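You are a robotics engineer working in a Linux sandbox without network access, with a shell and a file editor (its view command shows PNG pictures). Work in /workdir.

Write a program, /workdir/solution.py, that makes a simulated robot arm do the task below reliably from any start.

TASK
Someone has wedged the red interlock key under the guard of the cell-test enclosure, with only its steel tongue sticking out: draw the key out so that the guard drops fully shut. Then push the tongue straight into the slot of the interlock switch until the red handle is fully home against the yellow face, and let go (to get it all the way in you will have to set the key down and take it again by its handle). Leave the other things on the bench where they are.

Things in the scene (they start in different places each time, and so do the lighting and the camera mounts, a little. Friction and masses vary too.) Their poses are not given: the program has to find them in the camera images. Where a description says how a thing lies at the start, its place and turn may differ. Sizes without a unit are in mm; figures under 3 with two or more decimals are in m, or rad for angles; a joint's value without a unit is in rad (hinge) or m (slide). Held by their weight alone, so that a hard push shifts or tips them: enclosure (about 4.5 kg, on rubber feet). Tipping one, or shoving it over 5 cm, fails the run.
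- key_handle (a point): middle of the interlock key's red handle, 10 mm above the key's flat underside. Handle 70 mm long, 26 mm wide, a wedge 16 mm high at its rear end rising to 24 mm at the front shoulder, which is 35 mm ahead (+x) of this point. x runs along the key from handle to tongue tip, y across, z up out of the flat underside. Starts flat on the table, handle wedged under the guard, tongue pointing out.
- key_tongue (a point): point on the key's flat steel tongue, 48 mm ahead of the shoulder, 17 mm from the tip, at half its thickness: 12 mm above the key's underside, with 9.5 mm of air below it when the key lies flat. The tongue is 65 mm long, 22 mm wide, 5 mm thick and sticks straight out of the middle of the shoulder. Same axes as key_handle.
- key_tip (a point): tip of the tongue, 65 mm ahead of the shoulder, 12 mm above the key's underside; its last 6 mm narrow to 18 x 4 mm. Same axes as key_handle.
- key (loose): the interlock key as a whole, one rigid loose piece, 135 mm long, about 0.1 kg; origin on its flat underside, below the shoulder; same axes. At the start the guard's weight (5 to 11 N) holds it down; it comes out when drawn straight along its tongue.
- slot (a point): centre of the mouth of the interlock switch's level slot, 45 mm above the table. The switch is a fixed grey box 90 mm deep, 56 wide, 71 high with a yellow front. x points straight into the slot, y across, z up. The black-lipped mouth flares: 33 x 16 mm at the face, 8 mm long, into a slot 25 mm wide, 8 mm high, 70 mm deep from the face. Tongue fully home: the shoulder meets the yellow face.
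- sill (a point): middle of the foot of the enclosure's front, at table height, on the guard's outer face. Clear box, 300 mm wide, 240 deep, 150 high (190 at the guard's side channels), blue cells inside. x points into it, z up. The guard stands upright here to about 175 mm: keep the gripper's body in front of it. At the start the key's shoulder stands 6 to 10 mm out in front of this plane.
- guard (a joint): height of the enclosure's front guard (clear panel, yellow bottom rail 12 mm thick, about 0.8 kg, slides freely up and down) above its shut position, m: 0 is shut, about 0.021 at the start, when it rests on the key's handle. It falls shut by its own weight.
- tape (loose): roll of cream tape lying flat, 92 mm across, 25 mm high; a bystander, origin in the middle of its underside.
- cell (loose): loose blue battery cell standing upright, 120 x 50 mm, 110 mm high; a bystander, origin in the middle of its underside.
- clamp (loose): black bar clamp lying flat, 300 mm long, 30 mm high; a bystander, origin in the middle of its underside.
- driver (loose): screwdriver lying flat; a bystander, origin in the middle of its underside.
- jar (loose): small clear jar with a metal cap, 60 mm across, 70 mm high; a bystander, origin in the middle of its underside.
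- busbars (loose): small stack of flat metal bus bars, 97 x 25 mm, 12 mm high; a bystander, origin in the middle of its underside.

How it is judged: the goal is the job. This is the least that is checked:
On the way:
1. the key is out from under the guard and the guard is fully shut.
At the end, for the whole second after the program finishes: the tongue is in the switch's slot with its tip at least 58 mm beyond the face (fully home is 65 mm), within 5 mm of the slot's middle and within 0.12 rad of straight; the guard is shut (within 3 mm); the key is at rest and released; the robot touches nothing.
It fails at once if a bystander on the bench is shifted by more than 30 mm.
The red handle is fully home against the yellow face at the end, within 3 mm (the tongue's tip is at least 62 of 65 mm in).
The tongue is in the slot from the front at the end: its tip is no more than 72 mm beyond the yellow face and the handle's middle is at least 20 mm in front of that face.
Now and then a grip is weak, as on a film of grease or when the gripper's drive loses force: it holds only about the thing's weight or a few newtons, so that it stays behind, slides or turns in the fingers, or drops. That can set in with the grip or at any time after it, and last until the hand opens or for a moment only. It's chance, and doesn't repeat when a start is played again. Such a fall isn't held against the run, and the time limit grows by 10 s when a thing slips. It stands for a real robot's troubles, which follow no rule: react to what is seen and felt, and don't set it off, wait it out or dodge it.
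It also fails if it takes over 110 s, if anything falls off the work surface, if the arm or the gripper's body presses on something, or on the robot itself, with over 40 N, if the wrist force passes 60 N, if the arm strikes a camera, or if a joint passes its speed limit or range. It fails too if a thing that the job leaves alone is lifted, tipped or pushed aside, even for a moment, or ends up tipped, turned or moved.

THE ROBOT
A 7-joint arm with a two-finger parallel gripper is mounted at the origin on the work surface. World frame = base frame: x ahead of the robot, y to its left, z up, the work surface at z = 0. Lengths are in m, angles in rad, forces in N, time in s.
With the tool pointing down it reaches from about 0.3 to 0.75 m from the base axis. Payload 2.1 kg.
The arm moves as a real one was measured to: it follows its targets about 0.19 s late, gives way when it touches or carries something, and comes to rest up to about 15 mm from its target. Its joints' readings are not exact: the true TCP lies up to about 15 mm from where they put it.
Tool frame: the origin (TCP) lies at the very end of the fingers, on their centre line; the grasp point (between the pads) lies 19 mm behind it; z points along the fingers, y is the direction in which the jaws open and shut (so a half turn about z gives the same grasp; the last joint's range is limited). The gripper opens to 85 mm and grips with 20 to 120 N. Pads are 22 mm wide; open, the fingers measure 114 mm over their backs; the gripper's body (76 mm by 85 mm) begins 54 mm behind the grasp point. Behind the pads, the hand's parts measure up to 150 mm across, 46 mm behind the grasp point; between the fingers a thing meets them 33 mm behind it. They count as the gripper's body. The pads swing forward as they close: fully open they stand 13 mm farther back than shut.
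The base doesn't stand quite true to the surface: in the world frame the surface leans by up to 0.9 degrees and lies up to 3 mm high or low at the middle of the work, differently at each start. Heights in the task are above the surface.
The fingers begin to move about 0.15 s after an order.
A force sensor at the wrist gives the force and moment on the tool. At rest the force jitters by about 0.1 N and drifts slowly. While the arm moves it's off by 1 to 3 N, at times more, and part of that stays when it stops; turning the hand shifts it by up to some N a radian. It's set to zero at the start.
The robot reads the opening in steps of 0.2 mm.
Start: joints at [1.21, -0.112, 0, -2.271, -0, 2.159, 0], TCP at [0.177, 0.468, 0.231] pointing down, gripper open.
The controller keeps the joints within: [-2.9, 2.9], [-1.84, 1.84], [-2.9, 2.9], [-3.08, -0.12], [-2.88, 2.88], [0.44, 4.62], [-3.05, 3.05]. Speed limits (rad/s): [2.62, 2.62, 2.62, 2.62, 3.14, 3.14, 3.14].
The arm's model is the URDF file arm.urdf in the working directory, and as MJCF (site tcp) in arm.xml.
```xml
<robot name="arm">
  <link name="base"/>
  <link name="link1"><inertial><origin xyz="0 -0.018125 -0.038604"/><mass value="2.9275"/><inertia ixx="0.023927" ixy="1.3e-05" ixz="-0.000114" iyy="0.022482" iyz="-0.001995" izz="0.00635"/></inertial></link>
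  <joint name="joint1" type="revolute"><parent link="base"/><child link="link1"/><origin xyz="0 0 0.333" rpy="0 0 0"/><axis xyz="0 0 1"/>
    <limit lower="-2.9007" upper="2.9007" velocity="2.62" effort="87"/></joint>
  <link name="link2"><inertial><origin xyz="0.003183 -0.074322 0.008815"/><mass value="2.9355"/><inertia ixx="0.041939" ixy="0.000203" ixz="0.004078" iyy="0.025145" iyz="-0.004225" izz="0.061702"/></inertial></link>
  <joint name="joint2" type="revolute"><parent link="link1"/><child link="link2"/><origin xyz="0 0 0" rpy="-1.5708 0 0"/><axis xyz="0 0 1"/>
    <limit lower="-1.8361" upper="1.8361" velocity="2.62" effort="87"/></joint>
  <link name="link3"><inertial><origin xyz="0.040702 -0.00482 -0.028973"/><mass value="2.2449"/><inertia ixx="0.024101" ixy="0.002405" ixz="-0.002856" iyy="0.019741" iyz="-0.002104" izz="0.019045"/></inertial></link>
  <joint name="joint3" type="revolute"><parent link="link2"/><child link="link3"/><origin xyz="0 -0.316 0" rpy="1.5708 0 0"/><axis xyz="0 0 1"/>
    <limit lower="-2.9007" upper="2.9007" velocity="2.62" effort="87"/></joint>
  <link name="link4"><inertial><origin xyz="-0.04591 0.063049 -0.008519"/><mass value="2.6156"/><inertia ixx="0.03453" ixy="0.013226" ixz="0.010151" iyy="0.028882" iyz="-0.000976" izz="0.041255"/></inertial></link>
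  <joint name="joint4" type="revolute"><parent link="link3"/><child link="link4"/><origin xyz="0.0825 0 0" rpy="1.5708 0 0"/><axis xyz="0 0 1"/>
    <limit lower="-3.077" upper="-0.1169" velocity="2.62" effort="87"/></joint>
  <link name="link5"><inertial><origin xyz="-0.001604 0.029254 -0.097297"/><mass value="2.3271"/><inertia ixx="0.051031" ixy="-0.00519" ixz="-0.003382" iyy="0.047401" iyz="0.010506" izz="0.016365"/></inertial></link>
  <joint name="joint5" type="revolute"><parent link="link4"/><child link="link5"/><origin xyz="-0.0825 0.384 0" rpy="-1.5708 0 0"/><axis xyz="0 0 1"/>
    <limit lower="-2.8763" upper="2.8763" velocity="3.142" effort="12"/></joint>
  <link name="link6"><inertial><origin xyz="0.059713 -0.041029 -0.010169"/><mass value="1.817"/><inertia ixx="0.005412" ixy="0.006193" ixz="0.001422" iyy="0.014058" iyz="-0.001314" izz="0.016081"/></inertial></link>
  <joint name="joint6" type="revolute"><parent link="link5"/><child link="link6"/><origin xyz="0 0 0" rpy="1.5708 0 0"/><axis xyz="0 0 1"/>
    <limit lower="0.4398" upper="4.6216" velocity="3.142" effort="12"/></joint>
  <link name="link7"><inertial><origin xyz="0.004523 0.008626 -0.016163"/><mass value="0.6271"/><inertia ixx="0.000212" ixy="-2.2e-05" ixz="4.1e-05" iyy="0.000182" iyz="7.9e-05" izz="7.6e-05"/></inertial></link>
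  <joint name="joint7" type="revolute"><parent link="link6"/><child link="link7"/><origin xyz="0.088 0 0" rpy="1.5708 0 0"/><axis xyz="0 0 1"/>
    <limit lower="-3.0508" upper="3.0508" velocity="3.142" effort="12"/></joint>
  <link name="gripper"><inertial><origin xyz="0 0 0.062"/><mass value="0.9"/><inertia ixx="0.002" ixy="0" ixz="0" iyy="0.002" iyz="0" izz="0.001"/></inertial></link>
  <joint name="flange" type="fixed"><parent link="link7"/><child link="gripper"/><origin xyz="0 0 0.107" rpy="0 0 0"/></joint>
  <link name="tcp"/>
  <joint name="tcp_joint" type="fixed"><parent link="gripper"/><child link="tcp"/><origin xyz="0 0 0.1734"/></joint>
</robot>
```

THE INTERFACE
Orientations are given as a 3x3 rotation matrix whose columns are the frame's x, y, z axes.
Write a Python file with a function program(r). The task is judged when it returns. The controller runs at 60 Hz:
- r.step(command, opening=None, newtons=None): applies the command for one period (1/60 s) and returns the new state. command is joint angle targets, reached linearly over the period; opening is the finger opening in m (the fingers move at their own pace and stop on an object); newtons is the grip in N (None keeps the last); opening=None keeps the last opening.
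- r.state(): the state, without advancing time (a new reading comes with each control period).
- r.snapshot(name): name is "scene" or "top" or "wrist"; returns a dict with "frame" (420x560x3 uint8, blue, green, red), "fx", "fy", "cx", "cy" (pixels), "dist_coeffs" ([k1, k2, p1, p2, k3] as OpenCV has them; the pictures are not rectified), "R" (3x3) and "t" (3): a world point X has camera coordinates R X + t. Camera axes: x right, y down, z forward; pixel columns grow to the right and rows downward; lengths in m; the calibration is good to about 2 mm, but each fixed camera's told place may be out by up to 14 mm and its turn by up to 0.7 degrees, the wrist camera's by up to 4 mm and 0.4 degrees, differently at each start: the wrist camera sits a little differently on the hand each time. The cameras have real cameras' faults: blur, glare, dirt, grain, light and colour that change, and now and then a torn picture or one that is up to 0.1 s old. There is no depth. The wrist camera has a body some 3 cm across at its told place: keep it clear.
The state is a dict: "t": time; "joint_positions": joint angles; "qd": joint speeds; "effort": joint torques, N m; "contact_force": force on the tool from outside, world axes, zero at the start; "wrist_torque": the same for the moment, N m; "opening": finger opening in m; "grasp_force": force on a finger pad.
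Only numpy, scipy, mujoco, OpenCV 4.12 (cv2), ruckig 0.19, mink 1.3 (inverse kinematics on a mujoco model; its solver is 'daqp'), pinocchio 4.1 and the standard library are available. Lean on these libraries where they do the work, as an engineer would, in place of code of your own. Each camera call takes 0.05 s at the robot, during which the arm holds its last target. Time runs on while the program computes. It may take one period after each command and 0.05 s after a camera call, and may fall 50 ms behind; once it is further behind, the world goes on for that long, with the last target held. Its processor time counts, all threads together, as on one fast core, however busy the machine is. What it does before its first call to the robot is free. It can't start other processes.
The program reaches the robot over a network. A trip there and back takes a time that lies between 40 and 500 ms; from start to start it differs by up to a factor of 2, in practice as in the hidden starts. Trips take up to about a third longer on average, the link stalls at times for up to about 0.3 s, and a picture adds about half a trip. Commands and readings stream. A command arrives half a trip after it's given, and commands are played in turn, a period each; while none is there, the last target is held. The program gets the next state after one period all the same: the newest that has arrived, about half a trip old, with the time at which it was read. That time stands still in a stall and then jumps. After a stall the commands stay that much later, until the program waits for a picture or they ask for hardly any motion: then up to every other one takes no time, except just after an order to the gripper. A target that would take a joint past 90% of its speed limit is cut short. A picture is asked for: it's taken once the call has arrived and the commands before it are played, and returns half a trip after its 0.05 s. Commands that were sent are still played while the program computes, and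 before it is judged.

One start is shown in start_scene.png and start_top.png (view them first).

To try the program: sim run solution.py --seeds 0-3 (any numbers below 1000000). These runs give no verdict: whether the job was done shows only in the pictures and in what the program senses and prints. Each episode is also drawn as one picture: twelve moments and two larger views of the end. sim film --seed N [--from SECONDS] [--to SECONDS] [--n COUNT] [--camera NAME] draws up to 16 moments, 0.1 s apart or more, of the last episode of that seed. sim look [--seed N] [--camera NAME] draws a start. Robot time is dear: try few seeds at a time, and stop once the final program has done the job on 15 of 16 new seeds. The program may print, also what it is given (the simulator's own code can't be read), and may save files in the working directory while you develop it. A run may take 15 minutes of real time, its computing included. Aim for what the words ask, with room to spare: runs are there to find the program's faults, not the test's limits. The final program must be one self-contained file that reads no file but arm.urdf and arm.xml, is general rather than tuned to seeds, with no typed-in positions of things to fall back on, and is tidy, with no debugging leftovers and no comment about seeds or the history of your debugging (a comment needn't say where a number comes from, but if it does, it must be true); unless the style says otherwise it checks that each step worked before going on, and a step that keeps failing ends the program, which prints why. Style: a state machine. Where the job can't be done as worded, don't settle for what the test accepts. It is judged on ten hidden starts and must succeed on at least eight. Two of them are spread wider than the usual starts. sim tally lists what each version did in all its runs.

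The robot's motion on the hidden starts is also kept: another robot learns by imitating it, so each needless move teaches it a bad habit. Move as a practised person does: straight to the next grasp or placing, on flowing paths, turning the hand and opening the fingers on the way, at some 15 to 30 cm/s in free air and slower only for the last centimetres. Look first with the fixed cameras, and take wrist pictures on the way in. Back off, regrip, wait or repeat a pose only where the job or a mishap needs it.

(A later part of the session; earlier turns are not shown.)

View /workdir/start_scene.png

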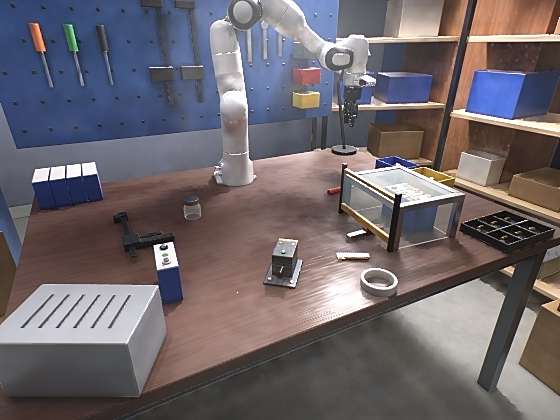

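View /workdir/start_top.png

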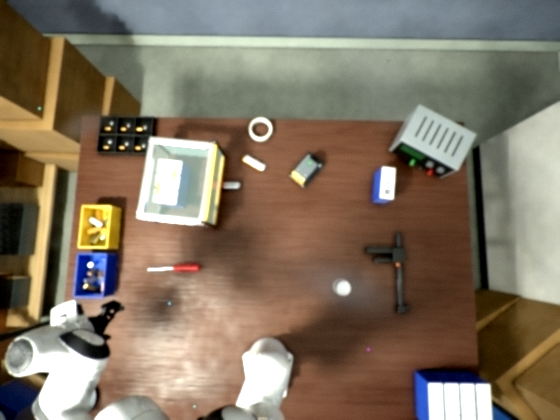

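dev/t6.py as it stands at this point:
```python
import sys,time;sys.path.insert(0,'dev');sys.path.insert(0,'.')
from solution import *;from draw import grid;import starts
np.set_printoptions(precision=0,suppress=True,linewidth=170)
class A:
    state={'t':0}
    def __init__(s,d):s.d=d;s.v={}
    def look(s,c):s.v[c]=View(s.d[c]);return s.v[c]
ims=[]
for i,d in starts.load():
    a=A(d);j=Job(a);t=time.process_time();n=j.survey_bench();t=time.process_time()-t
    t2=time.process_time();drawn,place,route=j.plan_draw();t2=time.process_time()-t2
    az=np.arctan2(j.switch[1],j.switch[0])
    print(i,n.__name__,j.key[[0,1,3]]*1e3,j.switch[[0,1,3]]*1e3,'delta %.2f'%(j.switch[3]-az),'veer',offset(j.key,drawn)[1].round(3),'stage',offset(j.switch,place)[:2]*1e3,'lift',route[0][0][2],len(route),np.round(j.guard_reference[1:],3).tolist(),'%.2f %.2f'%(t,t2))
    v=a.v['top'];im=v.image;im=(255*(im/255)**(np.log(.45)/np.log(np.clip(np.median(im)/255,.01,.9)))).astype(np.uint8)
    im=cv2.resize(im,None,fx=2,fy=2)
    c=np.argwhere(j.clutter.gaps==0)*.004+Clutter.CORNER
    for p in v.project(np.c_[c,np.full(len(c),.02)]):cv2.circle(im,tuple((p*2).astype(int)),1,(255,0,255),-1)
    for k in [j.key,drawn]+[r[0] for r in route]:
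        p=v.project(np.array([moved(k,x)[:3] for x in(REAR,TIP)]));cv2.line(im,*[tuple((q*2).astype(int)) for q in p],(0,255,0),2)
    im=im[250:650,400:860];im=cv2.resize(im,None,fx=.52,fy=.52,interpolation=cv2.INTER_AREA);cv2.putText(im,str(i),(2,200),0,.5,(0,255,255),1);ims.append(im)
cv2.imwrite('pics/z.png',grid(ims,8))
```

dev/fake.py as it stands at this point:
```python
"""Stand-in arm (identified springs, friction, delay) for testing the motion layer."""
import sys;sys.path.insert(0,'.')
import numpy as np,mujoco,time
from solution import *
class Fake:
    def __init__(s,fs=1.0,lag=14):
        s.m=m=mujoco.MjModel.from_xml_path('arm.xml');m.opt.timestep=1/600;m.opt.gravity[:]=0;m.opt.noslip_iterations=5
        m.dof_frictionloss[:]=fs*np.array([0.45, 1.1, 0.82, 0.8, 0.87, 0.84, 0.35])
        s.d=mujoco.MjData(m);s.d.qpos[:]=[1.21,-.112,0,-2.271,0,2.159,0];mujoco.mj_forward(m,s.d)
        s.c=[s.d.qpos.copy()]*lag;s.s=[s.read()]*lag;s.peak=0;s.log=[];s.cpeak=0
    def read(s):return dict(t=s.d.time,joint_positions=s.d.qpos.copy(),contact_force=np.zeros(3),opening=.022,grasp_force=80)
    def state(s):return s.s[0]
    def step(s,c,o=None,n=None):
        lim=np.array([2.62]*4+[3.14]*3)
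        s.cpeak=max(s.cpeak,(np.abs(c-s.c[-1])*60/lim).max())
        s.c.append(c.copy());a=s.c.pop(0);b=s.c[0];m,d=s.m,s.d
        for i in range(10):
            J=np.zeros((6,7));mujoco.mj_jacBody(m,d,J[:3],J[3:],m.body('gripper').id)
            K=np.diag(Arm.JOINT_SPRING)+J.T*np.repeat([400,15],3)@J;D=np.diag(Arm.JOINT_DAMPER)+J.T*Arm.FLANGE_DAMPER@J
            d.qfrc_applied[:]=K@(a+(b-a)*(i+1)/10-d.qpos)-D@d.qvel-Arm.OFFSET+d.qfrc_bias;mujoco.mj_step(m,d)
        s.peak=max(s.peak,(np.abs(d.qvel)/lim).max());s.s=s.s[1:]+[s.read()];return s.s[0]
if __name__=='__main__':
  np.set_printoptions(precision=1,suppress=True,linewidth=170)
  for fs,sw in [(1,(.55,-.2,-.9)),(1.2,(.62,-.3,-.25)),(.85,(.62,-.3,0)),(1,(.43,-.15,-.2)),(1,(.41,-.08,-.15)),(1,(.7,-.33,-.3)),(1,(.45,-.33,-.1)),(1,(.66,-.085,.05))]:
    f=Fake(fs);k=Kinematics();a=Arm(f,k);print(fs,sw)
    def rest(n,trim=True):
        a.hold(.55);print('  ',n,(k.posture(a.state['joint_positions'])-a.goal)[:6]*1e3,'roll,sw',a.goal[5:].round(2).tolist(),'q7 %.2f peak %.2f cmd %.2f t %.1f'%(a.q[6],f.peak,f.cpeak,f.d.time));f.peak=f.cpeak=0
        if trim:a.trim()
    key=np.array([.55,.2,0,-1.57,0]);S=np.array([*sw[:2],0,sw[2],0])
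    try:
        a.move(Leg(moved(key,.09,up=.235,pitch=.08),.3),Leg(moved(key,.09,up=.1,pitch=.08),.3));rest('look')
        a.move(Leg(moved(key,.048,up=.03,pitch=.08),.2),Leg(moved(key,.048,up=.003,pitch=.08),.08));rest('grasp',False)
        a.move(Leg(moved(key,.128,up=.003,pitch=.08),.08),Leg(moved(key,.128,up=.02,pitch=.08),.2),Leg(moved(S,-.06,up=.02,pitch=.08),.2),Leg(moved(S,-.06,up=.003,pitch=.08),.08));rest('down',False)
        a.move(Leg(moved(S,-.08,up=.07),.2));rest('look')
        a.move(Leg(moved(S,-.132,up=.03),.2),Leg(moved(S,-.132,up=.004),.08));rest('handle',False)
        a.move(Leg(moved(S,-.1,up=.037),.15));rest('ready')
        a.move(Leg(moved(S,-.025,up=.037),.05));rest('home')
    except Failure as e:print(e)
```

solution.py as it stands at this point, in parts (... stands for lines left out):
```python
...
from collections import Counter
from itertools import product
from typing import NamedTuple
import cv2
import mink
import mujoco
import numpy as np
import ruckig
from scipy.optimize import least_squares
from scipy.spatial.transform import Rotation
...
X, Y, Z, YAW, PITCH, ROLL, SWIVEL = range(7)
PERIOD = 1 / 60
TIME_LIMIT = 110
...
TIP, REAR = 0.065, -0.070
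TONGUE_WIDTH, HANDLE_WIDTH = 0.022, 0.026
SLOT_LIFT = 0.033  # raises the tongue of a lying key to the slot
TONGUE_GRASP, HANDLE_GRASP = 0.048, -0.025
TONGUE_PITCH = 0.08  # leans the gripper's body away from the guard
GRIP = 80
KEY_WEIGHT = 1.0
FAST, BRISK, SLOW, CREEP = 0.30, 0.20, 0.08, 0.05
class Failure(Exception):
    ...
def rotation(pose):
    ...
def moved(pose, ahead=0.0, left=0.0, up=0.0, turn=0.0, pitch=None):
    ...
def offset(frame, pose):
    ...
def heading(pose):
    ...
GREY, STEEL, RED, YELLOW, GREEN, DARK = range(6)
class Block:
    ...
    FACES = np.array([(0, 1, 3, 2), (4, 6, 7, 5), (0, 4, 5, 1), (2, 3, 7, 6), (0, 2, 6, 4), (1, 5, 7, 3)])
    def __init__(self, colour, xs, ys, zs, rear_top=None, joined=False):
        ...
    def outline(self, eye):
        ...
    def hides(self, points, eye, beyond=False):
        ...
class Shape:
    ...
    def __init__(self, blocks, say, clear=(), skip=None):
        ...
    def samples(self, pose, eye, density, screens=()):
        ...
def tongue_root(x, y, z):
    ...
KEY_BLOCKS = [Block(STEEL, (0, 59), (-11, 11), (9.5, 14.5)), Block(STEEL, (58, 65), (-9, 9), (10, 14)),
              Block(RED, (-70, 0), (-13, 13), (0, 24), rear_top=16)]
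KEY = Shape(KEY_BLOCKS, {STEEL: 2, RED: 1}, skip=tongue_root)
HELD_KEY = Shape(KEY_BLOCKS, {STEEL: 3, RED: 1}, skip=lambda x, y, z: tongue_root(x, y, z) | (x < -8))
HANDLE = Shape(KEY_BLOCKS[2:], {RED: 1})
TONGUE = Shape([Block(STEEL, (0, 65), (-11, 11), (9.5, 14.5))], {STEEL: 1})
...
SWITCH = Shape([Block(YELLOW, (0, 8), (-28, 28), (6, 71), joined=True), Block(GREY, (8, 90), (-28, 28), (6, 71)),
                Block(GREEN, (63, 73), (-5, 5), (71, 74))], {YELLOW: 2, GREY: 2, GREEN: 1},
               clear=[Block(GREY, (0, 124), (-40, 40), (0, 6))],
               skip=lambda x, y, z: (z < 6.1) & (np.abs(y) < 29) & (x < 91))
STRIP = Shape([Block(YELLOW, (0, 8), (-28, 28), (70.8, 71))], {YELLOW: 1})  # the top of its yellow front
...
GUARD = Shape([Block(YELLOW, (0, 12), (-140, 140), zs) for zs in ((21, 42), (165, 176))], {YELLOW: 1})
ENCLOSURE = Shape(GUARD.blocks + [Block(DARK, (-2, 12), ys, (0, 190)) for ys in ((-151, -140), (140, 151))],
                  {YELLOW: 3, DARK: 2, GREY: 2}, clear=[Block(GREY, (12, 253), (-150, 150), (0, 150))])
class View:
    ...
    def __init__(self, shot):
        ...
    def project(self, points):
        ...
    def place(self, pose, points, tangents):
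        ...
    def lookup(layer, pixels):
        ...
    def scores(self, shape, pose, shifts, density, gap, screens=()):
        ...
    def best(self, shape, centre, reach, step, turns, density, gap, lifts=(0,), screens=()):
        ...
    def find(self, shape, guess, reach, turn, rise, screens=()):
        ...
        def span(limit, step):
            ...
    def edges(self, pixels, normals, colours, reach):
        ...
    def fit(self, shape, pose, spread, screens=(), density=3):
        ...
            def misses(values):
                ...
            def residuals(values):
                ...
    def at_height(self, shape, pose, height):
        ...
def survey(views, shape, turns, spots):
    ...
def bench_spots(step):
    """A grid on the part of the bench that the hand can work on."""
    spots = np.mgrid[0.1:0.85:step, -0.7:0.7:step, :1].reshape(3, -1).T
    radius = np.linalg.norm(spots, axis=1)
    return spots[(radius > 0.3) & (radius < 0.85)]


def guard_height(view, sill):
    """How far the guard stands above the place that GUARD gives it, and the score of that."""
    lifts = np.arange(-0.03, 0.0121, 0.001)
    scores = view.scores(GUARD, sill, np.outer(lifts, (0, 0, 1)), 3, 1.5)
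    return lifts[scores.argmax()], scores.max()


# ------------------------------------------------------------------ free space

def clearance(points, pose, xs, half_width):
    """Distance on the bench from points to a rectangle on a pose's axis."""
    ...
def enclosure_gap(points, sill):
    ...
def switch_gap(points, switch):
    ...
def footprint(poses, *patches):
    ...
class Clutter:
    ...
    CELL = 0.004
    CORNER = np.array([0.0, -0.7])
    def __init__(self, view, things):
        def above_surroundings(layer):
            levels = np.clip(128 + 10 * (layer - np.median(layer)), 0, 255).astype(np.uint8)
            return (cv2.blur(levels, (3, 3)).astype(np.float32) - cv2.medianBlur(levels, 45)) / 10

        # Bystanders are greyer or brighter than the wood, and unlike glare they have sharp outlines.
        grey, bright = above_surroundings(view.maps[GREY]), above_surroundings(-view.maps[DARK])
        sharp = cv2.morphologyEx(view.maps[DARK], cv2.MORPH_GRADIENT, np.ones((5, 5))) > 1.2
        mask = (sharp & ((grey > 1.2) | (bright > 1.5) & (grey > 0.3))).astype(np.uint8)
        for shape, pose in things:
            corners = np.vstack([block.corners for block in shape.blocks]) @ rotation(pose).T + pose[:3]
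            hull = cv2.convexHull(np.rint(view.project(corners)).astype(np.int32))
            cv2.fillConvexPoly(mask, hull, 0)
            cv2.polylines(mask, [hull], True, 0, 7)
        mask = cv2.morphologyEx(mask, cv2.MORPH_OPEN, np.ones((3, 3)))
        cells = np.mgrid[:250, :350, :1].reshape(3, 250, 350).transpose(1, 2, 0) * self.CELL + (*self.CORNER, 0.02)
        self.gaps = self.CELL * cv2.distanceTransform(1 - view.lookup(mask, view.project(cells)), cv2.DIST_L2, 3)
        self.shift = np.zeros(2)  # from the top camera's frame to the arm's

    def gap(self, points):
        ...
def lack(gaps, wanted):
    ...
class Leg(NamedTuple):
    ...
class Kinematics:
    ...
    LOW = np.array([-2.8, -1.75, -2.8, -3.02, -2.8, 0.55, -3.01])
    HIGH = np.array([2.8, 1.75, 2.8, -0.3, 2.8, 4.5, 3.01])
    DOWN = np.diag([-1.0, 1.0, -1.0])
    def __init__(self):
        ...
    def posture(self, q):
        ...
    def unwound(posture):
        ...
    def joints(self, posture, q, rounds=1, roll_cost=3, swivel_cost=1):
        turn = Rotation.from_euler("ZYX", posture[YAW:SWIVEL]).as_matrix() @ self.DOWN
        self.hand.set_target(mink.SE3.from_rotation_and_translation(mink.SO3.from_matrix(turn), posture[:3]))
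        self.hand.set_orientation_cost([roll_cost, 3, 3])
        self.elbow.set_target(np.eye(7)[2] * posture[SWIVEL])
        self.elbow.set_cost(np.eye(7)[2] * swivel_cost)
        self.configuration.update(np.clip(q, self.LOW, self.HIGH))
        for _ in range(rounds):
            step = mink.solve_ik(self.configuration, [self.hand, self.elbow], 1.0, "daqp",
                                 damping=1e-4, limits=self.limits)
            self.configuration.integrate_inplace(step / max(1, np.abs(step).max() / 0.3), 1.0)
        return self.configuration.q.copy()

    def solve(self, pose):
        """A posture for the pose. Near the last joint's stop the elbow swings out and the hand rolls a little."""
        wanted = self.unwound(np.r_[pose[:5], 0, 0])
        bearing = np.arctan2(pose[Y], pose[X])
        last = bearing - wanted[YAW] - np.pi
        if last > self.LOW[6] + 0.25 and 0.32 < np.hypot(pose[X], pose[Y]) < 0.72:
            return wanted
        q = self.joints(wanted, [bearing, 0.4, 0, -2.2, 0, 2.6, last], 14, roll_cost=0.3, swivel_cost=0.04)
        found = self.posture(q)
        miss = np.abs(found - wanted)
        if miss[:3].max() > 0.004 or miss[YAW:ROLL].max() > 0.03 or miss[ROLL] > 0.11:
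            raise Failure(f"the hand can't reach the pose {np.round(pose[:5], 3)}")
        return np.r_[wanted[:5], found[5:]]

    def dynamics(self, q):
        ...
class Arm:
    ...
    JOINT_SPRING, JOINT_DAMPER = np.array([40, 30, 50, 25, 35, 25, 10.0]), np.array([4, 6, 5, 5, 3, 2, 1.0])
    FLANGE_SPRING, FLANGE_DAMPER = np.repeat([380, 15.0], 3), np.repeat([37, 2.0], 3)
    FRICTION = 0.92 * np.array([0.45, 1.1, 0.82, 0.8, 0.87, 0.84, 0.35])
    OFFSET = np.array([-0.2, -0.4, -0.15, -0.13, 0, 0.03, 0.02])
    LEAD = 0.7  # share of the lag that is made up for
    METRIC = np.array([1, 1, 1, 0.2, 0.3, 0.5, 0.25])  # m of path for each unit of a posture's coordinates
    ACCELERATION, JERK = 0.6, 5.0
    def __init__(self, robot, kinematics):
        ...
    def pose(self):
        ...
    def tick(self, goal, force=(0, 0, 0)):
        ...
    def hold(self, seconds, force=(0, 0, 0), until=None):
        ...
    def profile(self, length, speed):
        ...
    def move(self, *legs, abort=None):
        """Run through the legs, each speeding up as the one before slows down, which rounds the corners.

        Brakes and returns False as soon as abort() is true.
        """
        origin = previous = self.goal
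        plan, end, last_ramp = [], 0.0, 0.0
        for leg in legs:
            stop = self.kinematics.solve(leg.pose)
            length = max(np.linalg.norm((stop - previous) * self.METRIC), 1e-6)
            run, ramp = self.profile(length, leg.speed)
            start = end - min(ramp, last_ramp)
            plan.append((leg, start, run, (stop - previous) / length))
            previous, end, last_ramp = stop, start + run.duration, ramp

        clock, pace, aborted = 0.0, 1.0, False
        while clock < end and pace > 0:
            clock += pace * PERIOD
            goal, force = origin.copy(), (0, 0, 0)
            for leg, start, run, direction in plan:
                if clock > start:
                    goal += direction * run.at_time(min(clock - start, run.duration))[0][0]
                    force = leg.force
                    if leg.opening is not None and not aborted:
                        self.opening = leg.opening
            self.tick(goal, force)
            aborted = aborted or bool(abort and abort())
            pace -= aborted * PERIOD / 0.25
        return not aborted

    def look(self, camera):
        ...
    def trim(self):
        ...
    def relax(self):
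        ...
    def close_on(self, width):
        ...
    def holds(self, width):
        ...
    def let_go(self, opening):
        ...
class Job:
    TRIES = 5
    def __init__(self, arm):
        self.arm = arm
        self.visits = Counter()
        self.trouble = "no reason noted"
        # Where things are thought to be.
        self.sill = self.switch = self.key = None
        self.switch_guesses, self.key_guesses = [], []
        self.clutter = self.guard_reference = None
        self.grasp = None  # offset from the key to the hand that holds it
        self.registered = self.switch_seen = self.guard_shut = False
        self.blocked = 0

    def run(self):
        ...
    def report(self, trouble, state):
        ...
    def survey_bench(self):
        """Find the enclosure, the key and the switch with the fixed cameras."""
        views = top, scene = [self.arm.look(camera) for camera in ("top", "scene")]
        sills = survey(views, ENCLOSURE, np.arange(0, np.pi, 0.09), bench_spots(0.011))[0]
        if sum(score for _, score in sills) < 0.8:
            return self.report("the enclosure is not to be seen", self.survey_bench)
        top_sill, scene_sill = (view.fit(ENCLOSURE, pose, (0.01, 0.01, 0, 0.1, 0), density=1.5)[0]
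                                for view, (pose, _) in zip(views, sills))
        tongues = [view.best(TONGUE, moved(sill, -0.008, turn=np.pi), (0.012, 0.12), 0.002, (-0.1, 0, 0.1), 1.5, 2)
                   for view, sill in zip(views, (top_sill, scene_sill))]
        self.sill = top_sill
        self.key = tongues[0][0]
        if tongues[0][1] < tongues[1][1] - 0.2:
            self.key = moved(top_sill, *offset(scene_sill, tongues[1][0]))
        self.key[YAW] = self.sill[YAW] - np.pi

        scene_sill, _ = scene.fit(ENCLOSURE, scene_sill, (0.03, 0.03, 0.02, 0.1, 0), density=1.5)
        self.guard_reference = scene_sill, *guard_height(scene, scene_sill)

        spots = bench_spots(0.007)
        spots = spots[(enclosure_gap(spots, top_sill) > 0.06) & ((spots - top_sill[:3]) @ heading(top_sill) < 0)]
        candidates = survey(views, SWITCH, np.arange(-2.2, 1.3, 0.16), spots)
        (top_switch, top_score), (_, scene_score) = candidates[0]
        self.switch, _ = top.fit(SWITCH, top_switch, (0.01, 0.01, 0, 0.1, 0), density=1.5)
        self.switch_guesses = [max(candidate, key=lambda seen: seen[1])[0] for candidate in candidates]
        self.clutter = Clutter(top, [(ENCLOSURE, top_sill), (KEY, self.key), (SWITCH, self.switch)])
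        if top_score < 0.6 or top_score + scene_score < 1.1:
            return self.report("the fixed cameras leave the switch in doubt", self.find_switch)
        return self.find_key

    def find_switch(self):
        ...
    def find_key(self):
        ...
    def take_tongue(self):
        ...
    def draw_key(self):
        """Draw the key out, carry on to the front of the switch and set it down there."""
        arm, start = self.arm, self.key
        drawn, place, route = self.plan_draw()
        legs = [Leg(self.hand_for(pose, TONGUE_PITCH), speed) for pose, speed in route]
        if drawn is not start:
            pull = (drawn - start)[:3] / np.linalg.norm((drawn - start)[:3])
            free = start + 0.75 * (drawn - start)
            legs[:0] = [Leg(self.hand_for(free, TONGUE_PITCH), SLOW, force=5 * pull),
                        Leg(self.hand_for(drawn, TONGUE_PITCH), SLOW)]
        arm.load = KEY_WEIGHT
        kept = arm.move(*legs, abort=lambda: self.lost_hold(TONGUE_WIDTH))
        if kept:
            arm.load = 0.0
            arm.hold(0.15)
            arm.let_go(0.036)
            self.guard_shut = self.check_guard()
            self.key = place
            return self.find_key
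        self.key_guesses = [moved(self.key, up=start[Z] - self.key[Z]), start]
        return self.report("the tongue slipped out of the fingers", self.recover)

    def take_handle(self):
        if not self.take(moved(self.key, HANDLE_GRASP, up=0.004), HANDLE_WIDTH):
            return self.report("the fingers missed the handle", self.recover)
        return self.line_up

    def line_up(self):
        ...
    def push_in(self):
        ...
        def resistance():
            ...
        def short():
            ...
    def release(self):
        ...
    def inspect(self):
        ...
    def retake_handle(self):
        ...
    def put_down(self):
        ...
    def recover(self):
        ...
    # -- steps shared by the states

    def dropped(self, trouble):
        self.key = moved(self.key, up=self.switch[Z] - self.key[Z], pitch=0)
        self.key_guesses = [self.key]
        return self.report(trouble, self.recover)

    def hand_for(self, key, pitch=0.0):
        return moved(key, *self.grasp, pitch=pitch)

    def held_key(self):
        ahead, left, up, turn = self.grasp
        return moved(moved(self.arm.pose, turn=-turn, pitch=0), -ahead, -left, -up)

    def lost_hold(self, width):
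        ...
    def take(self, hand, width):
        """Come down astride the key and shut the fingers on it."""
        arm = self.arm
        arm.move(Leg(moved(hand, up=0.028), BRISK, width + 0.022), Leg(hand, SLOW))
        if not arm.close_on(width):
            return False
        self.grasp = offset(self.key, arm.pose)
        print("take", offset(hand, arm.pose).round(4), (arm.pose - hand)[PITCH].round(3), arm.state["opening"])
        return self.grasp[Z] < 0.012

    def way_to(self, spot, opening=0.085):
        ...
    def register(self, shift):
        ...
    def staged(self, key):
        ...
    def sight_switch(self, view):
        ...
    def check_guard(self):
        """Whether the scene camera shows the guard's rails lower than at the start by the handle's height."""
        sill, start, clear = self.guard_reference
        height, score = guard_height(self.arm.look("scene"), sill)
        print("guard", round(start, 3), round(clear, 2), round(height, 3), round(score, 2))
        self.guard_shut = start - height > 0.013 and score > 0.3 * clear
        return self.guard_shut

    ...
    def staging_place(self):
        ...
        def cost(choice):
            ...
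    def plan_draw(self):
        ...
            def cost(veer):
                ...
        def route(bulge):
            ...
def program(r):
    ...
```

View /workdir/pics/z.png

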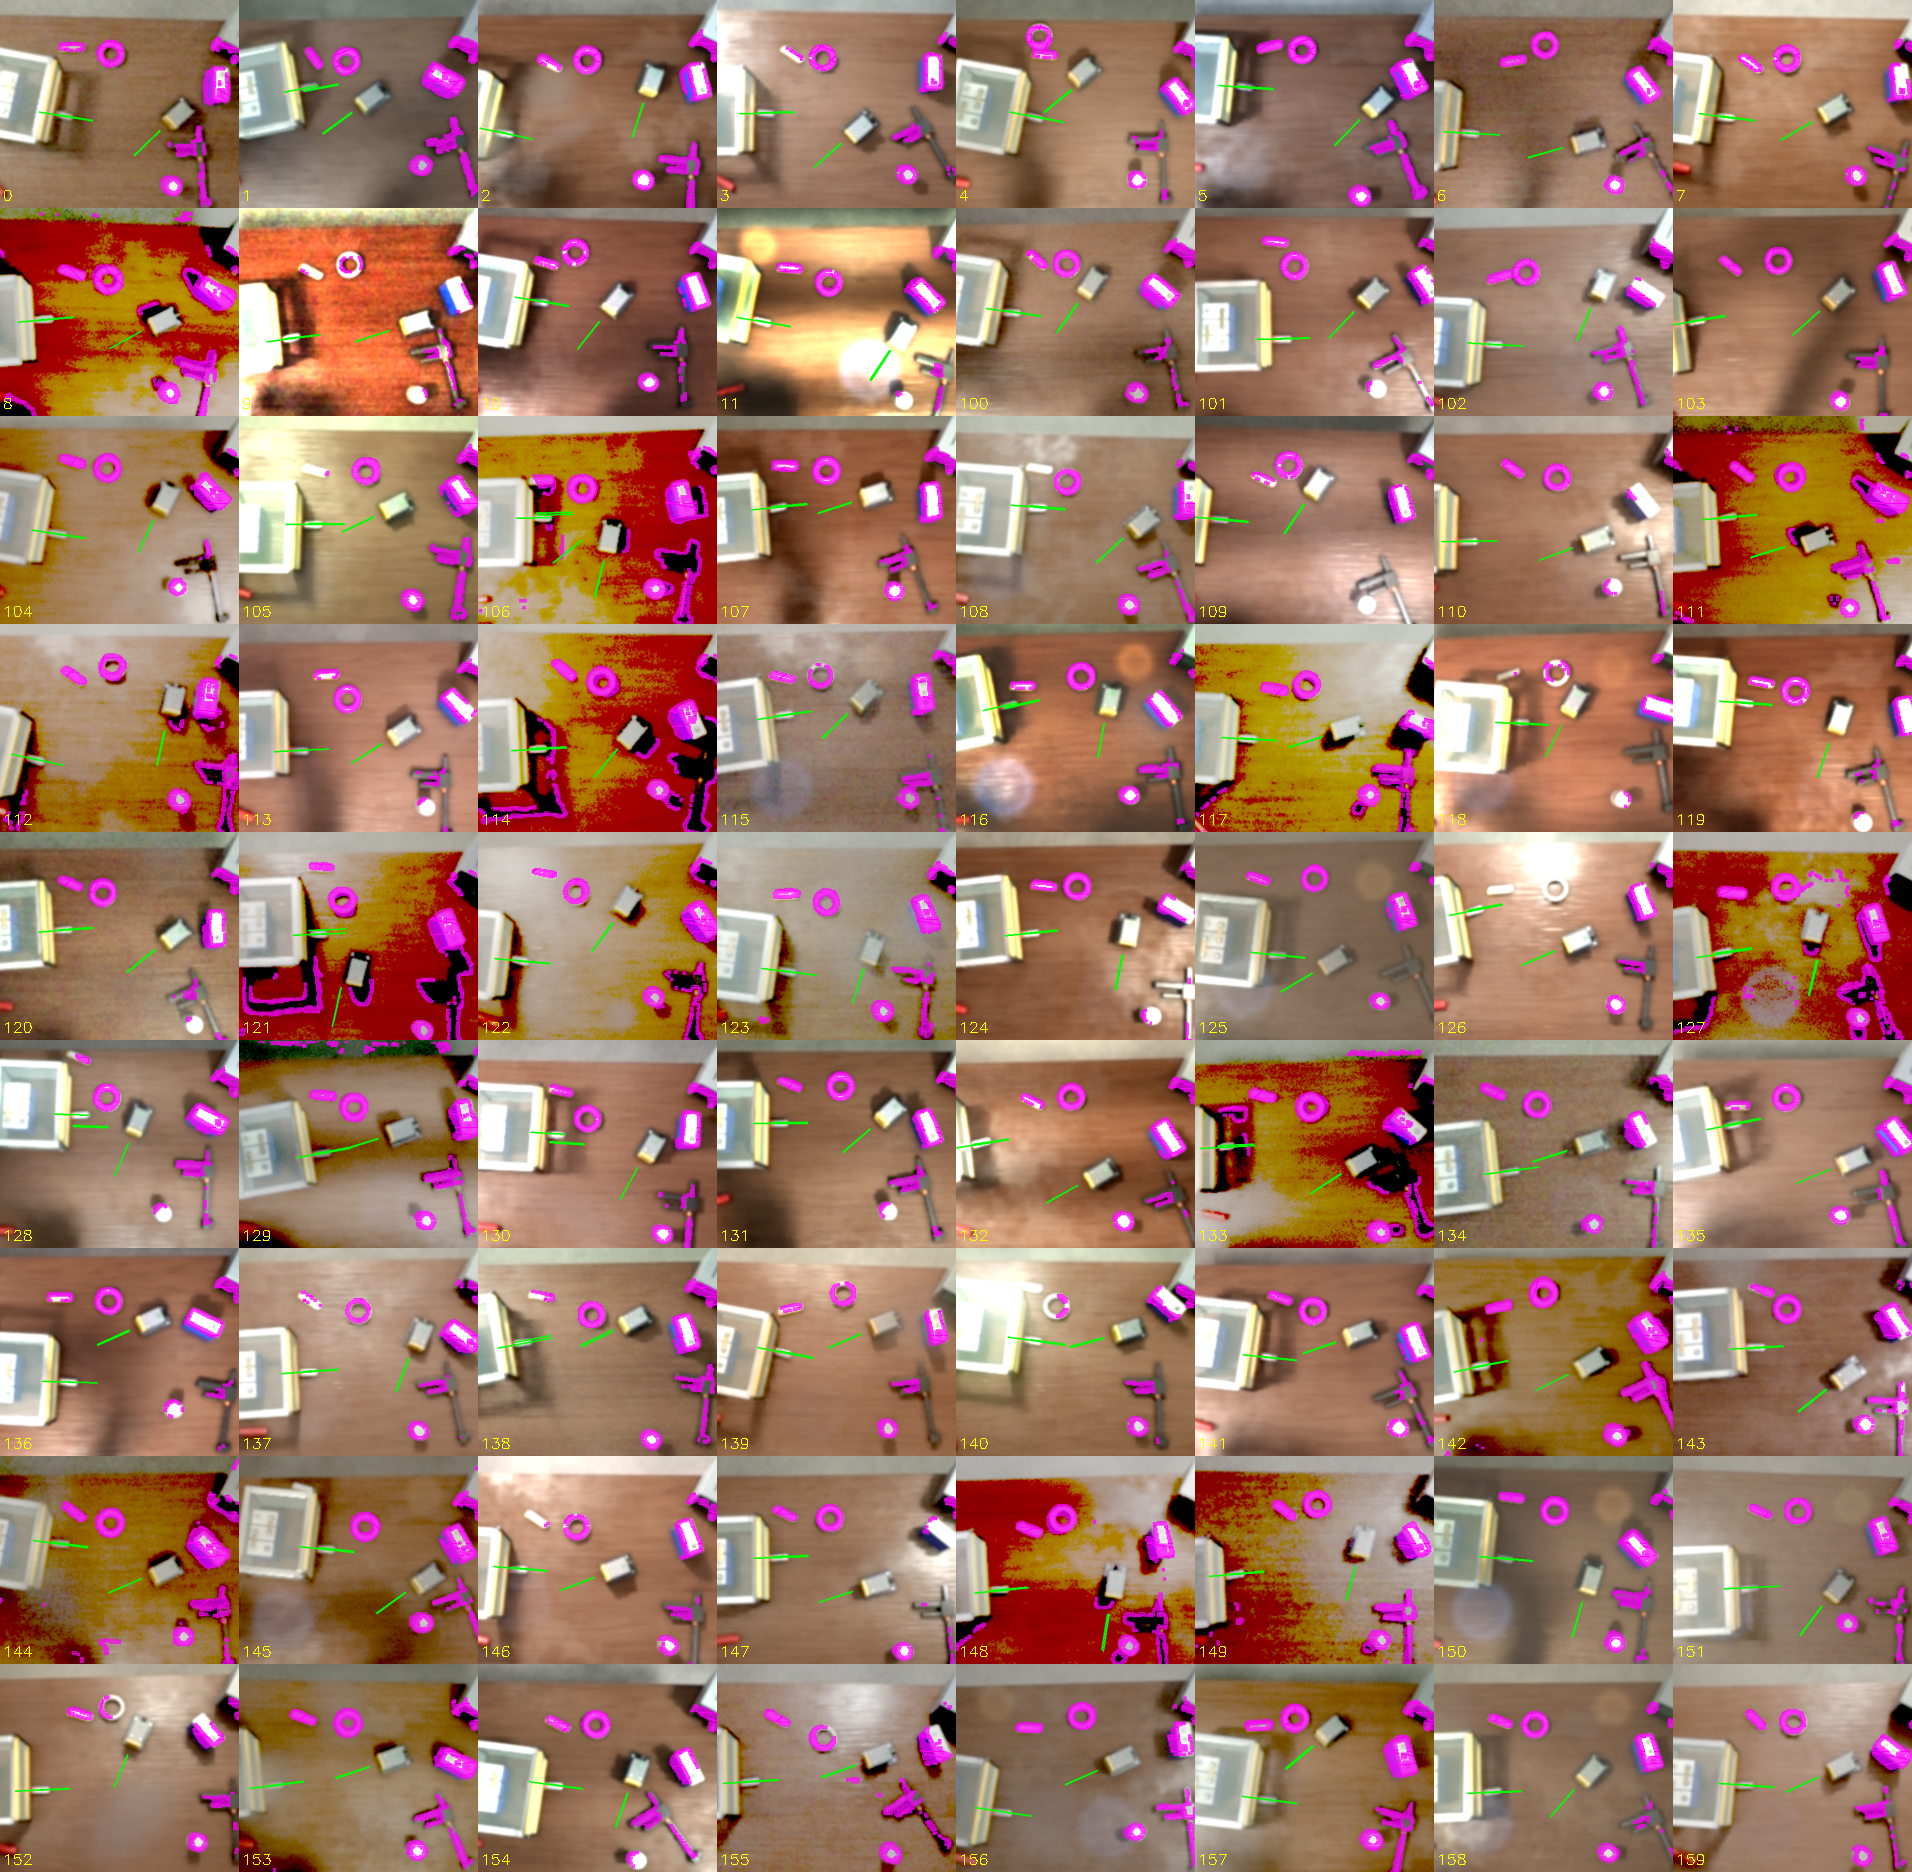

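```bash
cd /workdir; cat > dev/ed.py <<'E'
def edit(*pairs,f='solution.py'):
    s=open(f).read()
    for a,b in zip(pairs[::2],pairs[1::2]):
        assert s.count(a)==1,(s.count(a),a)
        s=s.replace(a,b)
    open(f,'w').write(s)
E
python - <<'E'
import sys;sys.path.insert(0,'dev')
from ed import edit
edit('''        sharp = cv2.morphologyEx(view.maps[DARK], cv2.MORPH_GRADIENT, np.ones((5, 5))) > 1.2
        mask = (sharp & ((grey > 1.2) | (bright > 1.5) & (grey > 0.3))).astype(np.uint8)
''','''        sharp = sum(cv2.morphologyEx(view.maps[c], cv2.MORPH_GRADIENT, np.ones((5, 5))) for c in (GREY, DARK)) > 2
        lit = view.image.min(2) > 4
        mask = (sharp & lit & ((grey > 1) | (bright > 0.7) & (grey > 0.3))).astype(np.uint8)
''',
'''def guard_height(view, sill):
    """How far the guard stands above the place that GUARD gives it, and the score of that."""
    lifts = np.arange(-0.03, 0.0121, 0.001)
    scores = view.scores(GUARD, sill, np.outer(lifts, (0, 0, 1)), 3, 1.5)
    return lifts[scores.argmax()], scores.max()
''','''def find_guard(view, guess):
    """The pose, straight above or below a guess, at which the guard's rails are seen, and its score."""
    lifts = np.arange(-0.04, 0.0401, 0.001)
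    scores = view.scores(GUARD, guess, np.outer(lifts, (0, 0, 1)), 3, 1.5)
    return moved(guess, up=lifts[scores.argmax()]), scores.max()
''',
"self.guard_reference = scene_sill, *guard_height(scene, scene_sill)","self.guard_reference = find_guard(scene, scene_sill)",
'''        sill, start, clear = self.guard_reference
        height, score = guard_height(self.arm.look("scene"), sill)
        print("guard", round(start, 3), round(clear, 2), round(height, 3), round(score, 2))
        self.guard_shut = start - height > 0.013 and score > 0.3 * clear
''','''        start, start_score = self.guard_reference
        guard, score = find_guard(self.arm.look("scene"), start)
        print("guard", round(start_score, 2), round(start[Z] - guard[Z], 3), round(score, 2))
        self.guard_shut = start[Z] - guard[Z] > 0.013 and score > 0.3 * start_score
''',
'''    def solve(self, pose):
        """A posture for the pose. Near the last joint's stop the elbow swings out and the hand rolls a little."""
        wanted = self.unwound(np.r_[pose[:5], 0, 0])''','''    def solve(self, pose, swivel):
        """A posture for the pose. Near the last joint's stop the elbow swings out and the hand rolls a little.

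        The elbow keeps the swivel it has unless the pose needs more.
        """
        wanted = self.unwound(np.r_[pose[:5], 0, swivel])''',
'''        if last > self.LOW[6] + 0.25 and 0.32 < np.hypot(pose[X], pose[Y]) < 0.72:
            return wanted
        q = self.joints(wanted, [bearing, 0.4, 0, -2.2, 0, 2.6, last], 14, roll_cost=0.3, swivel_cost=0.04)
        found = self.posture(q)
''','''        q = np.array([bearing - swivel, 0.4, swivel, -2.2, 0, 2.6, last])
        found = self.posture(self.joints(wanted, q, 12, roll_cost=0.3, swivel_cost=0.04))
        if found[SWIVEL] < swivel - 0.01:
            found = self.posture(self.joints(wanted, q, 12, roll_cost=0.3))
''',
"self.kinematics.solve(leg.pose)","self.kinematics.solve(leg.pose, previous[SWIVEL])",
'''            self.configuration.integrate_inplace(step / max(1, np.abs(step).max() / 0.3), 1.0)
''','''            self.configuration.integrate_inplace(step / max(1, np.abs(step).max() / 0.4), 1.0)
            if np.abs(step).max() < 1e-3:
                break
''',
'''        if not self.take(moved(self.key, HANDLE_GRASP, up=0.004), HANDLE_WIDTH):
''','''        hand = moved(self.key, HANDLE_GRASP, up=0.004)
        # Close to the base the wrist must lean outward for the elbow to fold far enough.
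        hand[PITCH] = np.clip(3.5 * (0.33 - np.hypot(hand[X], hand[Y])), 0, 0.25)
        if not self.take(hand, HANDLE_WIDTH):
''',
'''    def hand_for(self, key, pitch=0.0):
        return moved(key, *self.grasp, pitch=pitch)''','''    def hand_for(self, key):
        return moved(key, *self.grasp, pitch=self.grasp_pitch)''',
"        self.grasp = offset(self.key, arm.pose)\n        print","        self.grasp, self.grasp_pitch = offset(self.key, arm.pose), arm.pose[PITCH]\n        print",
"        self.grasp = None  # offset from the key to the hand that holds it","        self.grasp = self.grasp_pitch = None  # from the key to the hand that holds it",
"self.hand_for(pose, TONGUE_PITCH)","self.hand_for(pose)","self.hand_for(free, TONGUE_PITCH)","self.hand_for(free)","self.hand_for(drawn, TONGUE_PITCH)","self.hand_for(drawn)",
)
edit("np.round(j.guard_reference[1:],3).tolist()","round(j.guard_reference[1],2)",f='dev/t6.py')
edit("a.move(Leg(moved(S,-.132,up=.03),.2),Leg(moved(S,-.132,up=.004),.08))","S[4]=np.clip(3.5*(.33-np.hypot(*moved(S,-.132)[:2])),0,.25);a.move(Leg(moved(S,-.132,up=.03),.2),Leg(moved(S,-.132,up=.004),.08))",f='dev/fake.py')
E
cat > dev/wrap.py <<'E'


import pickle as _pk, time as _tm
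_program = program
class _Rec:
    def __init__(s, r): s.r=r; s.log=[]; s.shots=[]; s.ev=[]
    def state(s):
        x=s.r.state(); s.ev.append(('state',x)); return x
    def step(s,c,o=None,n=None):
        x=s.r.step(c,o,n); s.log.append((np.array(c),o,x,s.job.arm.goal.copy(),s.name)); s.ev.append(('step',x)); return x
    def snapshot(s,n):
        c=s.r.snapshot(n); s.shots.append((n,c,s.name,len(s.log))); s.ev.append(('shot',c)); return c
def program(r):
    R=_Rec(r); R.name=''
    oi=Job.__init__
    def init(j,a): oi(j,a); R.job=j
    Job.__init__=init
    import functools
    for nm in 'survey_bench find_switch find_key take_tongue draw_key take_handle line_up push_in release inspect retake_handle put_down recover'.split():
        def mk(f,nm):
            @functools.wraps(f)
            def g(j):
                R.name=nm; print('[%.1f %s]'%(j.arm.state['t'],nm),end=' '); return f(j)
            return g
        setattr(Job,nm,mk(getattr(Job,nm),nm))
    np.set_printoptions(suppress=True,linewidth=200)
    try: _program(R)
    finally:
        f='data/run_%d.pkl'%(_tm.time_ns()//1000000%100000000); print(f); _pk.dump((R.log,R.shots,R.ev),open(f,'wb'))
E
python dev/fake.py | grep -v -e grasp | cut -c1-130; cat solution.py dev/wrap.py > dev/try.py; sim run dev/try.py --seeds 3,5
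```

```text
1 (0.55, -0.2, -0.9)
   look [-0.3 -0.1 -0.8 -0.5 -1.4 -1.9] roll,sw [0.0, -0.0] q7 -1.49 peak 0.29 cmd 0.29 t 3.5
   down [-0.7 -1.   0.4 -1.4  0.1 -0.1] roll,sw [-0.0, 0.0] q7 -2.61 peak 0.25 cmd 0.27 t 9.1
   look [ 0.5  0.4  1.1  1.1 -0.2  2.5] roll,sw [0.0, 0.0] q7 -2.51 peak 0.20 cmd 0.28 t 10.5
   handle [-0.5  0.4 -0.2  0.5  0.7 -0.4] roll,sw [0.0, 0.0] q7 -2.44 peak 0.14 cmd 0.19 t 12.1
   ready [ 0.  -0.9  0.5 -2.6 -1.7  1.4] roll,sw [0.0, 0.0] q7 -2.49 peak 0.11 cmd 0.21 t 13.4
   home [-0.4  0.2 -0.4 -0.6 -0.3  0.3] roll,sw [0.0, 0.0] q7 -2.57 peak 0.06 cmd 0.16 t 15.7
1.2 (0.62, -0.3, -0.25)
   look [-0.7 -0.8  0.1 -1.9 -4.4 -4.9] roll,sw [0.0, -0.0] q7 -1.49 peak 0.29 cmd 0.29 t 3.5
   down [-1.4  1.2  0.7 -3.2  1.8  1.3] roll,sw [-0.0, 0.59] q7 -3.01 peak 0.21 cmd 0.23 t 10.1
   look [ 1.  -0.6 -0.3  2.   1.3 -0.8] roll,sw [-0.01, 0.75] q7 -3.01 peak 0.16 cmd 0.26 t 11.5
   handle [-2.5  1.5  1.2  2.3  2.6  2.3] roll,sw [0.0, 0.75] q7 -2.90 peak 0.18 cmd 0.28 t 13.2
   ready [ 0.5  0.6 -0.5 -2.1 -9.3  1.3] roll,sw [0.0, 0.75] q7 -2.97 peak 0.11 cmd 0.20 t 14.5
   home [-1.2  1.5  1.4  4.1 -0.7  6.1] roll,sw [-0.0, 0.75] q7 -2.95 peak 0.09 cmd 0.22 t 16.7
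0.85 (0.62, -0.3, 0)
   look [ 0.   0.4 -1.5  0.6  0.8  0.4] roll,sw [0.0, -0.0] q7 -1.49 peak 0.29 cmd 0.29 t 3.5
   down [-0.5 -1.5  0.2 -0.1  1.9 -3. ] roll,sw [-0.0, 1.13] q7 -3.01 peak 0.25 cmd 0.25 t 10.7
   look [-0.9 -1.2  1.6  0.3  1.2 -4. ] roll,sw [-0.0, 1.26] q7 -3.01 peak 0.16 cmd 0.25 t 12.1
   handle [-0.5 -0.6 -1.1 -2.7  0.1  0.2] roll,sw [0.0, 1.26] q7 -2.94 peak 0.15 cmd 0.26 t 13.8
   ready [ 0.8  0.1  1.3  0.5  3.4 -4. ] roll,sw [0.0, 1.26] q7 -2.98 peak 0.12 cmd 0.28 t 15.0
   home [ 0.1 -0.1 -1.1  0.  -0.7  0.9] roll,sw [0.0, 1.26] q7 -3.00 peak 0.08 cmd 0.22 t 17.3
1 (0.43, -0.15, -0.2)
   look [-0.3 -0.1 -0.8 -0.5 -1.4 -1.9] roll,sw [0.0, -0.0] q7 -1.49 peak 0.29 cmd 0.29 t 3.5
   down [-0.4 -0.7  0.7 -1.2 -0.2 -1.5] roll,sw [-0.02, 0.58] q7 -3.01 peak 0.23 cmd 0.30 t 10.2
the hand can't reach the pose [ 0.4 -0.1  0.1 -0.2  0. ]
1 (0.41, -0.08, -0.15)
   look [-0.3 -0.1 -0.8 -0.5 -1.4 -1.9] roll,sw [0.0, -0.0] q7 -1.49 peak 0.29 cmd 0.29 t 3.5
   down [-0.2 -0.4  0.7 -1.2 -0.6 -0.6] roll,sw [-0.04, 0.28] q7 -3.01 peak 0.26 cmd 0.29 t 10.0
the hand can't reach the pose [ 0.3 -0.1  0.1 -0.1  0. ]
1 (0.7, -0.33, -0.3)
   look [-0.3 -0.1 -0.8 -0.5 -1.4 -1.9] roll,sw [0.0, -0.0] q7 -1.49 peak 0.29 cmd 0.29 t 3.5
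   down [-0.5  0.   0.1 -0.8  0.5 -0.1] roll,sw [-0.0, 0.59] q7 -3.01 peak 0.21 cmd 0.23 t 10.2
   look [ 0.4 -0.4  0.9  0.3  0.1 -0.9] roll,sw [-0.0, 0.62] q7 -3.01 peak 0.22 cmd 0.37 t 11.6
   handle [-0.8  0.8 -0.2  0.9  0.5  2.3] roll,sw [0.0, 0.62] q7 -2.94 peak 0.22 cmd 0.26 t 13.3
   ready [-0.2  0.7  0.6  0.  -2.5 -0.7] roll,sw [-0.0, 0.62] q7 -2.98 peak 0.14 cmd 0.19 t 14.5
   home [-0.5  0.1 -0.4 -0.5 -0.1  0.9] roll,sw [-0.0, 0.63] q7 -3.01 peak 0.13 cmd 0.21 t 16.8
1 (0.45, -0.33, -0.1)
   look [-0.3 -0.1 -0.8 -0.5 -1.4 -1.9] roll,sw [0.0, -0.0] q7 -1.49 peak 0.29 cmd 0.29 t 3.5
   down [-0.4 -0.4  0.2  0.2 -0.5 -1. ] roll,sw [0.0, 1.12] q7 -3.00 peak 0.26 cmd 0.26 t 10.8
   look [-0.5 -0.9  0.2 -0.7  0.5 -1.9] roll,sw [-0.0, 1.41] q7 -3.01 peak 0.24 cmd 0.25 t 12.3
   handle [-0.1  0.3 -0.4  1.   0.7 -0.1] roll,sw [-0.0, 1.41] q7 -2.93 peak 0.31 cmd 0.61 t 14.0
   ready [ 0.9  0.2 -0.4  0.8  2.3 -2.3] roll,sw [-0.0, 1.41] q7 -2.94 peak 0.30 cmd 0.68 t 15.2
   home [-0.4  0.2  0.2  1.5 -1.1  1. ] roll,sw [0.0, 1.41] q7 -2.90 peak 0.06 cmd 0.31 t 17.5
1 (0.66, -0.085, 0.05)
   look [-0.3 -0.1 -0.8 -0.5 -1.4 -1.9] roll,sw [0.0, -0.0] q7 -1.49 peak 0.29 cmd 0.29 t 3.5
   down [-0.5 -0.2  0.3 -1.3  0.4 -0.1] roll,sw [-0.0, 0.54] q7 -3.01 peak 0.24 cmd 0.27 t 9.7
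   look [ 0.3 -0.5  0.8  0.1  0.3 -2.2] roll,sw [-0.01, 0.73] q7 -3.01 peak 0.18 cmd 0.25 t 11.2
   handle [-0.8  0.   0.   0.7  0.3  1.5] roll,sw [0.0, 0.73] q7 -2.89 peak 0.17 cmd 0.29 t 12.8
   ready [ 0.3  0.3  0.6 -0.2 -2.9 -1.1] roll,sw [0.0, 0.73] q7 -2.97 peak 0.11 cmd 0.21 t 14.1
   home [-0.6  0.3 -0.2  1.3 -0.2  2.7] roll,sw [0.0, 0.73] q7 -2.93 peak 0.08 cmd 0.23 t 16.4
seed 3: ran (24.67 s, 0.47 s of it while the program computed)
  peaks (forces smoothed over 0.04 s; joint_speed as a share of its limit): {'wrist_N': 11.84, 'joint_speed': 0.3}
  printed:
    [0.0 survey_bench] [1.4 find_key] [5.7 take_tongue] take [0.0007 0.0008 0.0012 0.0006] 0.001 0.019367000000000002
    [7.8 draw_key] guard 0.89 0.018 0.92
    [12.4 find_key] sight [-0.0048  0.      0.0007  0.0306] 1.0 dz 0.0075
    [14.4 take_handle] take [ 0.0001  0.001  -0.      0.0009] 0.0 0.024978
    [16.4 line_up] line_up [-0.0012  0.0022 -0.0008  0.0125] -0.004 0.0006 0.87
      strip [-0.0004  0.001   0.     -0.0029] 0.67 key [-0.0766  0.0043  0.0332  0.0167]
    [18.1 push_in] push 4 -0.0002 3.5 [0.0002 0.     0.0009 0.0007]
    [20.6 release] [22.1 inspect] inspect [-0.0001  0.0018  0.     -0.0002] -0.044 0.99
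    23.0 s: done, the guard is shut and the key is home
    data/run_22479790.pkl
seed 5: ran (22.03 s, 0.65 s of it while the program computed)
  peaks (forces smoothed over 0.04 s; joint_speed as a share of its limit): {'wrist_N': 4.75, 'joint_speed': 0.27}
  printed:
    [0.0 survey_bench] [1.0 find_key] [5.3 take_tongue] take [0.0004 0.0016 0.0024 0.0008] 0.003 0.019367000000000002
    [7.3 draw_key] 9.8 s: the tongue slipped out of the fingers
    [9.8 recover] [10.1 find_key] 12.5 s: the key is not to be seen
    [12.5 find_key] 14.1 s: the key is not to be seen
    [14.1 find_key] 15.6 s: the key is not to be seen
    [15.6 find_key] 16.4 s: the key is not to be seen
    [16.4 find_key] 17.3 s: the key is not to be seen
    [17.3 find_key] 18.1 s: the key is not to be seen
    [18.1 find_key] 18.9 s: the key is not to be seen
    [18.9 find_key] 19.7 s: the key is not to be seen
    [19.7 find_key] 20.5 s: the key is not to be seen
    giving up: find_key keeps failing: the key is not to be seen
    data/run_22478046.pkl
seed 3 drawn, picture: /workdir/pics/film_18_3.png
seed 5 drawn, picture: /workdir/pics/film_18_5.png
2 run
```

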